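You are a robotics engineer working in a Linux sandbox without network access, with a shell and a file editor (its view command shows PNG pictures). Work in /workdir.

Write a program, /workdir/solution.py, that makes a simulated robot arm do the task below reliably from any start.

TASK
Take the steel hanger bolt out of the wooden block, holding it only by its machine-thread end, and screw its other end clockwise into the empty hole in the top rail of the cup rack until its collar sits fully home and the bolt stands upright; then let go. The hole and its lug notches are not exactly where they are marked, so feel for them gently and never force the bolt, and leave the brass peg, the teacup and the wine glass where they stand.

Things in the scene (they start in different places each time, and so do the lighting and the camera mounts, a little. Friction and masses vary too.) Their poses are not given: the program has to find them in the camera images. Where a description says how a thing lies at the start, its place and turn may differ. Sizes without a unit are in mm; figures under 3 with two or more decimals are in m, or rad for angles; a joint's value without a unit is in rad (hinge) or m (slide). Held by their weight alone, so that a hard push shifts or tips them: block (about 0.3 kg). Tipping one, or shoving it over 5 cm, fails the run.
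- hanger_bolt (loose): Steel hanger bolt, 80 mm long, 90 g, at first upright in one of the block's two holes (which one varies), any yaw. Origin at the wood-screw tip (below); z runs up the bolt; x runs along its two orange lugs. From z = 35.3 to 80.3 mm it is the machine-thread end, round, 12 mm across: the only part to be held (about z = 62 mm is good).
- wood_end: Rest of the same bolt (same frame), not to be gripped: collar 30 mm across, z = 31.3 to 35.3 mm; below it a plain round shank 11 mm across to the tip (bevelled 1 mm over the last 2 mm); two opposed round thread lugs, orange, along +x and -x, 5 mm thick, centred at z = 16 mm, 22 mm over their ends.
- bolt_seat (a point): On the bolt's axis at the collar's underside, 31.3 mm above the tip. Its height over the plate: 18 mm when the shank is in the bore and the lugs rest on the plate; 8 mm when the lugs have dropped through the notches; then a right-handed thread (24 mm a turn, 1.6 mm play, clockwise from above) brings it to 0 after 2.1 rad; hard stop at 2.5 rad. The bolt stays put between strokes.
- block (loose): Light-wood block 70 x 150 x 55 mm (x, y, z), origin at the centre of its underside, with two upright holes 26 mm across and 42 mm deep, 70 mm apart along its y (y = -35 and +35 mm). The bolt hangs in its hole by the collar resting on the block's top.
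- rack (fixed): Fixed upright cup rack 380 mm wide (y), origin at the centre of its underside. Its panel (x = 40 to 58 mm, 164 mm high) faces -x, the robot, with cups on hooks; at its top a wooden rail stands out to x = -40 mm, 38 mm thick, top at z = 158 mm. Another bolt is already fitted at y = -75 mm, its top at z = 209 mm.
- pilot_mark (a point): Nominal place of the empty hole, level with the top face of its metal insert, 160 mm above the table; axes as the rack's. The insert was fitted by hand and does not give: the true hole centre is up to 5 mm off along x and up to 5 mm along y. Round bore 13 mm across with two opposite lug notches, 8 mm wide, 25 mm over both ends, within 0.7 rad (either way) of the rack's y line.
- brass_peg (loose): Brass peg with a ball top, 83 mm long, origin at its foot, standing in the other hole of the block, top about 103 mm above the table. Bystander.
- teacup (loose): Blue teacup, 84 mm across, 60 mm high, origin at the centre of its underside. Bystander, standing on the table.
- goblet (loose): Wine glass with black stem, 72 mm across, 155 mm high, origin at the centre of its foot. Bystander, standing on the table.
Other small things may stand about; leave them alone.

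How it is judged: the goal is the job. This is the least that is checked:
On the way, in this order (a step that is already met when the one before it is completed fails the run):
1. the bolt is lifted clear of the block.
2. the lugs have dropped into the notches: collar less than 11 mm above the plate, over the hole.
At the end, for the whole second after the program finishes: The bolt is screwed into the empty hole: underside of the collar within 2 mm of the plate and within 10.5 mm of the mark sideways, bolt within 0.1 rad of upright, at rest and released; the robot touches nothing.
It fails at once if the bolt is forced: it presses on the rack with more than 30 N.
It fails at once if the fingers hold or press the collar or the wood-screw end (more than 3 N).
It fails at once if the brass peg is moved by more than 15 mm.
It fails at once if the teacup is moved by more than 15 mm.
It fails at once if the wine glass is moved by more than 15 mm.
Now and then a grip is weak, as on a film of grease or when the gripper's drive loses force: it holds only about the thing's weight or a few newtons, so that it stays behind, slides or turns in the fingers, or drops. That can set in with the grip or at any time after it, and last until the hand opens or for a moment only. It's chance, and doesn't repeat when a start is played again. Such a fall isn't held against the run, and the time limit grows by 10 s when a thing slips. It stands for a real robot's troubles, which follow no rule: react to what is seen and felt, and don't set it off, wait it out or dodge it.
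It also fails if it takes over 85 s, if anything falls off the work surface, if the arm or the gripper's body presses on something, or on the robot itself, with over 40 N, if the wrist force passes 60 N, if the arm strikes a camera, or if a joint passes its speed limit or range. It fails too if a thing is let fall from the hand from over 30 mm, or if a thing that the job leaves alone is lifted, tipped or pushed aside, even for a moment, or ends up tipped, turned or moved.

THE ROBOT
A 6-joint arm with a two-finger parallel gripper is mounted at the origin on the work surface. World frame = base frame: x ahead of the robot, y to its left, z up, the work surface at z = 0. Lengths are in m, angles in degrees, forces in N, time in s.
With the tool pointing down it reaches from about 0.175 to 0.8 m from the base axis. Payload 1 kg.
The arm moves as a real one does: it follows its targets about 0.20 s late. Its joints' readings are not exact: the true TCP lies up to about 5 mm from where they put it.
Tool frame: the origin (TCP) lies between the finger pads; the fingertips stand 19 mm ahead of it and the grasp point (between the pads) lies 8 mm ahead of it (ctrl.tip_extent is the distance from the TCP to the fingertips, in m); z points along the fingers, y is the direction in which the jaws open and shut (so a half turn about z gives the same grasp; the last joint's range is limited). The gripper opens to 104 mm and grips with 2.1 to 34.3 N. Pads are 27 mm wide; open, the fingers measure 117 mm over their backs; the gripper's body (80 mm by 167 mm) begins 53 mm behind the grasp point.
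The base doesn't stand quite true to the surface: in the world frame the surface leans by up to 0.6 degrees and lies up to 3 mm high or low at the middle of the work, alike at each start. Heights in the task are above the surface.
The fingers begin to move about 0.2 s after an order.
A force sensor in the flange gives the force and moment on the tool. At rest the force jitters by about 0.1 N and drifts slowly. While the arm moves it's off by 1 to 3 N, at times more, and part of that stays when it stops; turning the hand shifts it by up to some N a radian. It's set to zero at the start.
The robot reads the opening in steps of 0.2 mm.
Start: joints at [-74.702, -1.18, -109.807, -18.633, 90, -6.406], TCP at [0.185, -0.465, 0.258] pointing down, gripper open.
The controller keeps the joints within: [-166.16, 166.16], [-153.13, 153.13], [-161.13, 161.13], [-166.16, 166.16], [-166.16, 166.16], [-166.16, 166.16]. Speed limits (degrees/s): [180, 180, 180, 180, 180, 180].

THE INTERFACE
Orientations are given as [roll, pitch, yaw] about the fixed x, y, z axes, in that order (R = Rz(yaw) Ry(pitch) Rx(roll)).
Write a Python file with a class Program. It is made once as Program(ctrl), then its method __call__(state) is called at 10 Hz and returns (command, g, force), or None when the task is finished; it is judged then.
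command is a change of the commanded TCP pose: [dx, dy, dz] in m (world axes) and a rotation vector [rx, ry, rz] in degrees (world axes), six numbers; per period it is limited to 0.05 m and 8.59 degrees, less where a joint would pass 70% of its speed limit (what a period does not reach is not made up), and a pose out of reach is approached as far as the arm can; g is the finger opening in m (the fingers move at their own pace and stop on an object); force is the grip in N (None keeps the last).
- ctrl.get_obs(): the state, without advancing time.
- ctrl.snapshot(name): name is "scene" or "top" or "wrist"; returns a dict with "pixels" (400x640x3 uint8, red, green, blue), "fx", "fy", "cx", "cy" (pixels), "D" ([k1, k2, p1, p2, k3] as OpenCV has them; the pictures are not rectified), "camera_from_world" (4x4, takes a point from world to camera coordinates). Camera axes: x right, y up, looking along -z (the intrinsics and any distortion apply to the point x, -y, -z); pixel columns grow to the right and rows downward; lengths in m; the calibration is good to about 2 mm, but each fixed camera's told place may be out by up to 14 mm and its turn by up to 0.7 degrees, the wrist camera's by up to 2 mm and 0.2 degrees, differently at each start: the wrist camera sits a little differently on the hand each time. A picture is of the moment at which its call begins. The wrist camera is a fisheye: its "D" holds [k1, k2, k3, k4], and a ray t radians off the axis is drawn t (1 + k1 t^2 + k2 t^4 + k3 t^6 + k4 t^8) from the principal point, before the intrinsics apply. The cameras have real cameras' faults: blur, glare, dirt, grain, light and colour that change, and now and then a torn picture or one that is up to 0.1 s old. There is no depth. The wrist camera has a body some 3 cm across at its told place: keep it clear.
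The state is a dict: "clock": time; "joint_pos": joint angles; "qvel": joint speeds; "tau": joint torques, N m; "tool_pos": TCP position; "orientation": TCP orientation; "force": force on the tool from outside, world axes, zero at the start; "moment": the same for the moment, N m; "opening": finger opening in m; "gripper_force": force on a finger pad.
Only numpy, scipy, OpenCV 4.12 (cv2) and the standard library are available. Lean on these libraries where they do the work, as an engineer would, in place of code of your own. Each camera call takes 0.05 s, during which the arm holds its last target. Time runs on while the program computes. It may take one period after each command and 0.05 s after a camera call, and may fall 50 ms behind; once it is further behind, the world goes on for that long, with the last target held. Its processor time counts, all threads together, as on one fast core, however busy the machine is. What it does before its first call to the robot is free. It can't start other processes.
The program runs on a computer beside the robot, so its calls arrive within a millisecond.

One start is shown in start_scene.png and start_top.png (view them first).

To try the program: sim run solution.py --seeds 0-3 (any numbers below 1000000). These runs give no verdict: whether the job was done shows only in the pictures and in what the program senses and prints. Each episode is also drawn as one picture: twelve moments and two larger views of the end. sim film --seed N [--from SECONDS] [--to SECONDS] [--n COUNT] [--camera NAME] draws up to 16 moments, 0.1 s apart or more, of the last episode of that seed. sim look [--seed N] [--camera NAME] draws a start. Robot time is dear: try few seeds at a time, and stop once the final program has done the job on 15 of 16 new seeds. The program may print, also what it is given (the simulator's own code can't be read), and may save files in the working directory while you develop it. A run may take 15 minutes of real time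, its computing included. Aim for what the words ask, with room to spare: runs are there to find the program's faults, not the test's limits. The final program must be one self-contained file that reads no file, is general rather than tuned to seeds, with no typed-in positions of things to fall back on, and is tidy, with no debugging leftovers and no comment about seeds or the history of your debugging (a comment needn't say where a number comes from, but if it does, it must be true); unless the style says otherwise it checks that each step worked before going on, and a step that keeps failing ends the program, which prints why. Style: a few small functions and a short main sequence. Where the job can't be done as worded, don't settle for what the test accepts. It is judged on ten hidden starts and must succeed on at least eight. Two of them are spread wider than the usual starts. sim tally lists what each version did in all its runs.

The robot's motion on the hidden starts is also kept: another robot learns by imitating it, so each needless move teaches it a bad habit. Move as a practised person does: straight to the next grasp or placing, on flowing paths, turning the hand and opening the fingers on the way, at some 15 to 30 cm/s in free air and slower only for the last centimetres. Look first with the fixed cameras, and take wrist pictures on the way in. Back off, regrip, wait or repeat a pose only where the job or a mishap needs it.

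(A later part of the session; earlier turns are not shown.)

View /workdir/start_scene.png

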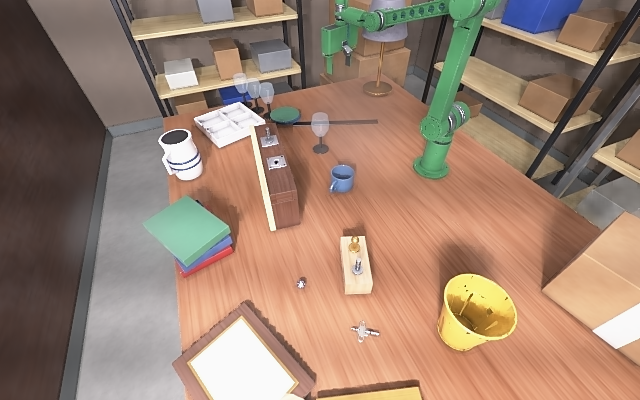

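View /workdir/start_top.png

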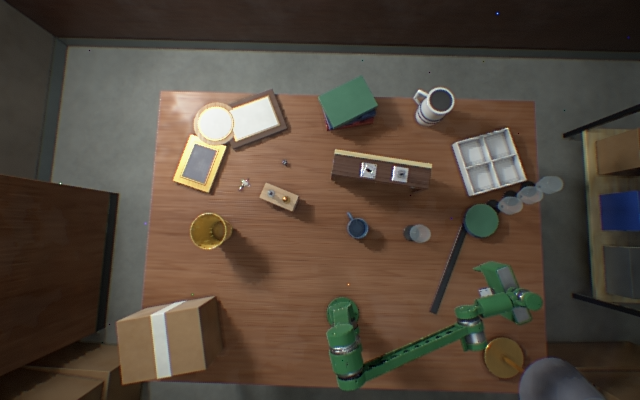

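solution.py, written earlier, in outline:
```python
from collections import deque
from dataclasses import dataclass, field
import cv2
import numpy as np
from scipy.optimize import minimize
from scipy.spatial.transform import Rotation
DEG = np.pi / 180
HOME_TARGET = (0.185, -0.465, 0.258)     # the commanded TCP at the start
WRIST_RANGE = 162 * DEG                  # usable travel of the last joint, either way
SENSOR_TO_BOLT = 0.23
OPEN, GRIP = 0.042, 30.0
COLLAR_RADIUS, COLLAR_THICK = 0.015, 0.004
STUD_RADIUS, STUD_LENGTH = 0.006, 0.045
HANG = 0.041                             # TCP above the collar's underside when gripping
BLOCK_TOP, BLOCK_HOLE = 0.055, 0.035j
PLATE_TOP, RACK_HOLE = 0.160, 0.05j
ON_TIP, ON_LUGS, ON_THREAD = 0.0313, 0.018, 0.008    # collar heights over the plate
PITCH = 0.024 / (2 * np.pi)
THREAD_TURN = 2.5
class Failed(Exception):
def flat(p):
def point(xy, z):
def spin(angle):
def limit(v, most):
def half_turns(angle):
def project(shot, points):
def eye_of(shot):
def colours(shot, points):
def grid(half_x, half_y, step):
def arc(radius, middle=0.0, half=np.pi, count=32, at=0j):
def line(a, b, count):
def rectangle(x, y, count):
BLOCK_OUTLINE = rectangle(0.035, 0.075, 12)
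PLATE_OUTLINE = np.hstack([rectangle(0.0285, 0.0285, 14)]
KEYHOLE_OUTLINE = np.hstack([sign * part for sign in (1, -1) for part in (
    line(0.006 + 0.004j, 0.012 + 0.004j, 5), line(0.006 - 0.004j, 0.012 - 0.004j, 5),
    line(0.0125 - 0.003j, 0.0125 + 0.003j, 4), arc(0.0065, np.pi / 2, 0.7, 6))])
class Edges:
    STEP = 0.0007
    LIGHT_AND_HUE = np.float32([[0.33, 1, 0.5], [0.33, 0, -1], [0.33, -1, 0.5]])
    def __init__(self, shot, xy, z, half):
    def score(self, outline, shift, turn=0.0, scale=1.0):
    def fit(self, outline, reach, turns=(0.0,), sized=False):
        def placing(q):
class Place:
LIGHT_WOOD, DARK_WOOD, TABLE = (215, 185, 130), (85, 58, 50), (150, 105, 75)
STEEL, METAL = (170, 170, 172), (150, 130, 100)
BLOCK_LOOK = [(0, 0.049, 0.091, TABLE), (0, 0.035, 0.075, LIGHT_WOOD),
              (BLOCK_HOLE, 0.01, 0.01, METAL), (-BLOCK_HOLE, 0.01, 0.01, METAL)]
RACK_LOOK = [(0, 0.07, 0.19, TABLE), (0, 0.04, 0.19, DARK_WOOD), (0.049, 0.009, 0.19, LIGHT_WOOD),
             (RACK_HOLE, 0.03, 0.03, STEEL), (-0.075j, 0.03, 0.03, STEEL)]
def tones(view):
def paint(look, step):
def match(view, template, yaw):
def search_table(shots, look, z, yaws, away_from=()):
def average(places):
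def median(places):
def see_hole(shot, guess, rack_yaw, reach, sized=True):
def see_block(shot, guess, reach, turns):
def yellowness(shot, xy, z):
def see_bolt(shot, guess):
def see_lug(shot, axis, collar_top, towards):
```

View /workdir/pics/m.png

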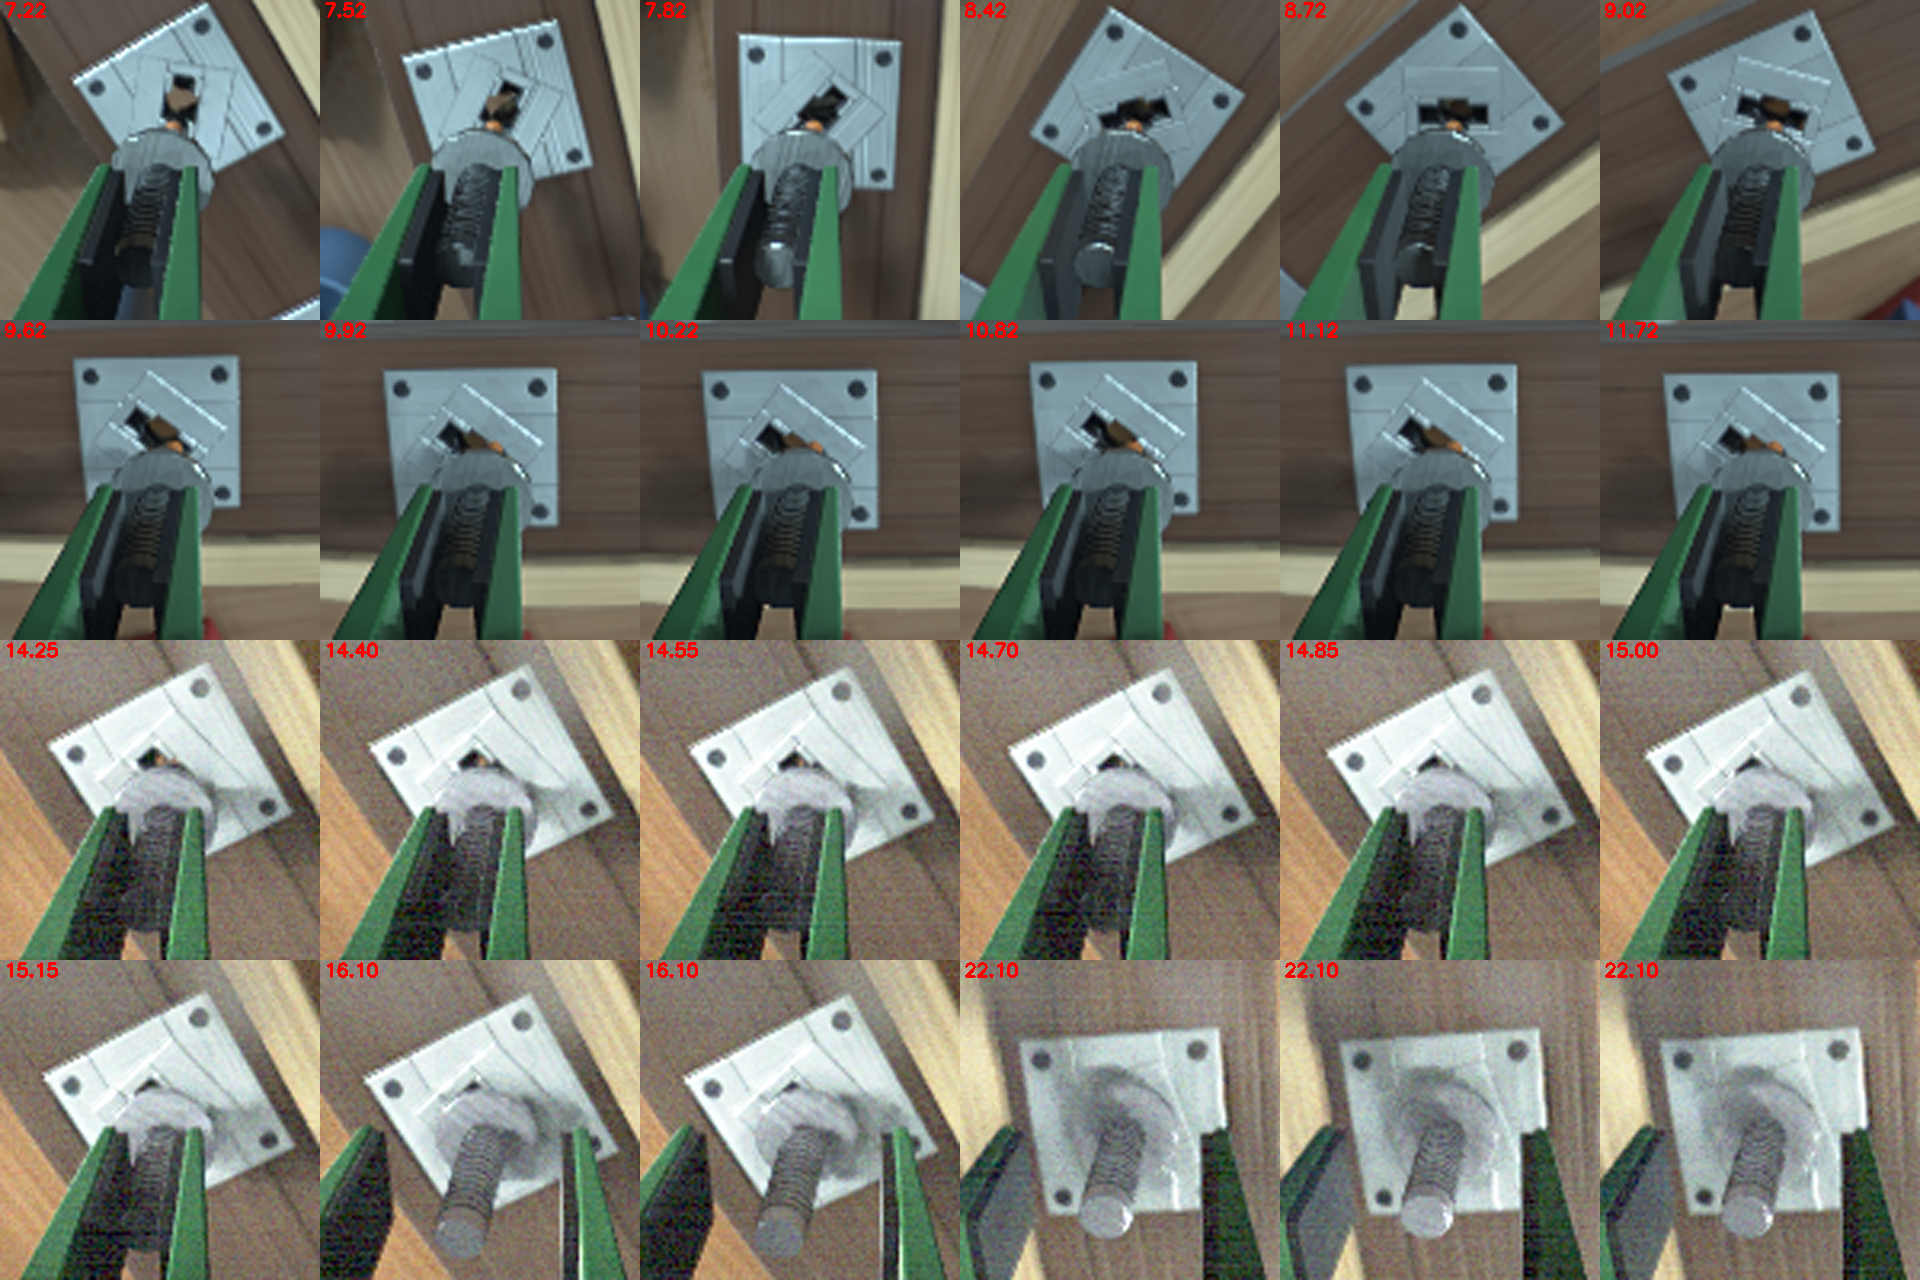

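```bash
cd /workdir; cat > dev/a7.py <<'E'
import pickle,glob,sys;sys.path.insert(0,'.')
from solution import *
np.set_printoptions(precision=2,suppress=True,linewidth=220)
rows=[]
for f in sorted(glob.glob('data/r*')):
    log,sh=pickle.load(open(f,'rb'));R=[]
    for i,n,w in sh:
        if n!='wrist' or i>=len(log) or log[i]['tag']!='carry' or len(R)>=10:continue
        l=log[i];T=np.eye(4);T[:3,:3]=Rotation.from_euler('xyz',l['st']['orientation'],True).as_matrix()*[1,-1,-1];T[:3,3]=l['st']['tool_pos']
        w=dict(w,camera_from_world=w['camera_from_world']@T);H=l['hold'];top=.004-H['hang'];a=np.angle(flat(eye_of(w)))
        ang=a+np.arange(-75,76,3)*DEG;rgb=colours(w,point(H['axis']+np.outer([.0102,.0142],spin(ang)),top-.0203))+10
        lug,beh=np.log(rgb[...,0]/rgb[...,1]);o=lug-np.maximum(beh,np.median(beh));k=o.argmax()
        print(f[-8:],'%.0f o %.2f lug %.2f beh %.2f med %.2f'%(ang[k]/DEG,o[k],lug[k],beh[k],np.median(lug)),rgb[0,k]-10,rgb[1,k]-10)
        R.append(cv2.resize(w['pixels'][205:245,277:317,::-1],(190,190),interpolation=cv2.INTER_CUBIC))
    rows.append(np.hstack(R+[0*R[0]]*(10-len(R))))
cv2.imwrite('pics/m.png',np.vstack(rows))
for f in 'data/r7864922600.pkl','data/r7883383331.pkl':
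    log,sh=pickle.load(open(f,'rb'));L=[l for l in log if l['st']['clock']>(17.2 if '600' in f else 19) and l['st']['clock']<(20.5 if '600' in f else 22)]
    print(np.array([[l['st']['tau'][5],l['load'][2],l['st']['qvel'][5]/100,l['st']['tool_pos'][2]*1e3-200] for l in L]).T)
E
python3 dev/a7.py
```

View /workdir/pics/m.png

```text
2600.pkl 26 o -0.01 lug 0.18 beh 0.19 med 0.16 [103.  84.  60.] [70. 56. 38.]
2600.pkl -82 o 0.03 lug 0.16 beh 0.11 med 0.13 [90. 75. 61.] [139. 123.  91.]
2600.pkl 35 o 0.02 lug 0.14 beh 0.12 med 0.13 [133. 114.  85.] [145. 127.  96.]
2600.pkl -79 o 0.04 lug 0.17 beh 0.12 med 0.14 [100.  83.  62.] [137. 120.  89.]
2600.pkl -1 o 0.03 lug 0.17 beh 0.13 med 0.15 [106.  88.  65.] [143. 125.  95.]
2600.pkl 5 o 0.09 lug 0.29 beh 0.20 med 0.18 [86. 62. 35.] [139. 112.  59.]
2600.pkl -55 o 0.03 lug 0.25 beh 0.22 med 0.14 [53. 39. 27.] [65. 50. 35.]
2600.pkl 47 o 0.05 lug 0.29 beh 0.21 med 0.24 [57. 40. 36.] [63. 49. 36.]
2600.pkl 41 o 0.02 lug 0.28 beh 0.26 med 0.25 [84. 61. 45.] [99. 74. 54.]
2600.pkl -19 o 0.02 lug 0.27 beh 0.24 med 0.25 [84. 62. 45.] [101.  77.  54.]
3331.pkl -25 o 0.11 lug 0.23 beh 0.10 med 0.12 [113.  88.  72.] [96. 86. 54.]
3331.pkl 50 o 0.04 lug 0.11 beh 0.07 med 0.07 [201. 179. 157.] [241. 224. 174.]
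3331.pkl -16 o 0.13 lug 0.18 beh 0.04 med 0.07 [208. 173. 141.] [250. 240. 195.]
3331.pkl -16 o 0.10 lug 0.17 beh 0.06 med 0.09 [180. 151. 108.] [242. 227. 179.]
3331.pkl -64 o 0.14 lug 0.31 beh 0.17 med 0.12 [139.  99.  53.] [119.  99.  65.]
3331.pkl 35 o 0.05 lug 0.25 beh 0.20 med 0.10 [128.  97.  77.] [122.  98.  49.]
3331.pkl -64 o 0.13 lug 0.35 beh 0.22 med 0.18 [144.  99.  78.] [128. 101.  67.]
3331.pkl -31 o 0.04 lug 0.26 beh 0.16 med 0.21 [162. 123.  96.] [170. 143.  99.]
3331.pkl -10 o 0.07 lug 0.31 beh 0.21 med 0.22 [138.  99.  76.] [168. 134.  88.]
3331.pkl 5 o 0.04 lug 0.28 beh 0.23 med 0.20 [156. 116.  88.] [176. 138.  94.]
2790.pkl 20 o 0.23 lug 0.39 beh 0.17 med 0.18 [177. 116.  75.] [139. 116.  87.]
2790.pkl 20 o 0.16 lug 0.30 beh 0.13 med 0.14 [211. 153. 109.] [213. 186. 145.]
2790.pkl 23 o 0.20 lug 0.34 beh 0.14 med 0.13 [223. 156. 108.] [209. 181. 139.]
2790.pkl 20 o 0.24 lug 0.42 beh 0.12 med 0.18 [195. 125.  80.] [220. 194. 151.]
2790.pkl 17 o 0.18 lug 0.41 beh 0.23 med 0.21 [190. 123.  81.] [122.  95.  73.]
2790.pkl 17 o 0.14 lug 0.37 beh 0.23 med 0.21 [192. 129.  87.] [148. 116.  89.]
2790.pkl 17 o 0.13 lug 0.37 beh 0.24 med 0.21 [185. 125.  85.] [145. 112.  86.]
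2790.pkl 20 o 0.15 lug 0.37 beh 0.20 med 0.19 [192. 129.  91.] [115.  92.  81.]
2790.pkl 17 o 0.16 lug 0.41 beh 0.25 med 0.19 [168. 108.  72.] [94. 71. 59.]
2790.pkl 17 o 0.15 lug 0.40 beh 0.25 med 0.20 [169. 110.  75.] [103.  78.  65.]
3905.pkl -10 o 0.16 lug 0.20 beh 0.02 med 0.06 [93. 74. 61.] [57. 56. 53.]
3905.pkl -13 o 0.08 lug 0.11 beh 0.03 med 0.02 [134. 119.  93.] [184. 179. 144.]
3905.pkl -16 o 0.12 lug 0.15 beh 0.03 med 0.02 [150. 128.  92.] [189. 183. 146.]
3905.pkl -16 o 0.19 lug 0.27 beh 0.07 med 0.08 [94. 69. 46.] [37. 34. 30.]
3905.pkl -16 o 0.27 lug 0.09 beh -0.19 med -0.17 [137. 125. 110.] [154. 188. 200.]
3905.pkl -25 o 0.24 lug 0.18 beh -0.06 med -0.17 [76. 62. 52.] [20. 22. 24.]
3905.pkl -22 o 0.33 lug 0.30 beh -0.02 med -0.17 [120.  86.  55.] [34. 35. 32.]
3905.pkl -19 o 0.44 lug 0.29 beh -0.15 med -0.18 [174. 127.  79.] [22. 27. 27.]
3905.pkl -19 o 0.37 lug 0.30 beh -0.08 med -0.14 [154. 112.  71.] [15. 17. 18.]
3905.pkl -19 o 0.32 lug 0.29 beh -0.03 med -0.15 [155. 113.  73.] [29. 30. 28.]
[[ 0.05  0.02  0.09  0.04  0.07  0.03  0.08  0.08  0.1   0.06  0.02  0.07  0.09  0.07  0.07  0.06  0.05  0.03  0.06 -0.    0.05  0.06  0.01  0.1   0.1   0.09  0.08 -0.03 -0.08 -0.08 -0.04 -0.09 -0.06]
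 [-0.05 -0.1  -0.09 -0.14 -0.12 -0.16 -0.17 -0.19 -0.19 -0.18 -0.22 -0.18 -0.2  -0.16 -0.19 -0.2  -0.2  -0.2  -0.2  -0.16 -0.17 -0.15 -0.2  -0.15 -0.15 -0.1  -0.15 -0.16 -0.14 -0.15 -0.17 -0.17 -0.14]
 [ 0.65  0.68  0.69  0.69  0.69  0.69  0.7   0.69  0.7   0.69  0.67  0.7   0.7   0.7   0.59  0.4   0.29  0.25  0.23  0.22  0.22  0.22  0.22  0.16  0.22  0.22  0.08 -0.08 -0.08  0.   -0.01 -0.   -0.  ]
 [ 5.67  5.48  5.13  4.68  4.21  3.7   3.23  2.7   2.26  1.77  1.29  0.85  0.38 -0.1  -0.56 -0.88 -1.08 -1.27 -1.43 -1.6  -1.73 -1.81 -1.86 -1.91 -1.95 -2.   -2.03 -1.97 -5.17 -5.27 -5.02 -4.24 -3.57]]
[[ 0.03  0.08  0.02  0.07  0.08  0.08  0.06  0.08  0.05  0.05  0.11  0.08  0.04  0.07  0.07  0.04  0.08  0.04  0.04  0.04  0.09  0.13  0.26  0.2   0.33  0.12  0.08 -0.04 -0.06]
 [ 0.08  0.09  0.1   0.1   0.11  0.12  0.13  0.11  0.14  0.11  0.17  0.16  0.16  0.12  0.2   0.2   0.14  0.18  0.19  0.21  0.24  0.28  0.33  0.37  0.38  0.35  0.32  0.21  0.2 ]
 [ 0.35  0.35  0.35  0.35  0.35  0.35  0.35  0.35  0.35  0.35  0.35  0.35  0.35  0.35  0.35  0.35  0.43  0.57  0.53  0.68  0.69  0.69  0.68  0.67  0.33 -0.09 -0.08 -0.04 -0.02]
 [11.29 11.05 10.81 10.6  10.37 10.14  9.91  9.71  9.47  9.23  9.03  8.8   8.54  8.31  8.08  7.84  7.6   7.29  6.96  6.81  6.68  6.5   6.3   6.11  6.01  5.97  5.95  4.53  4.26]]
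```

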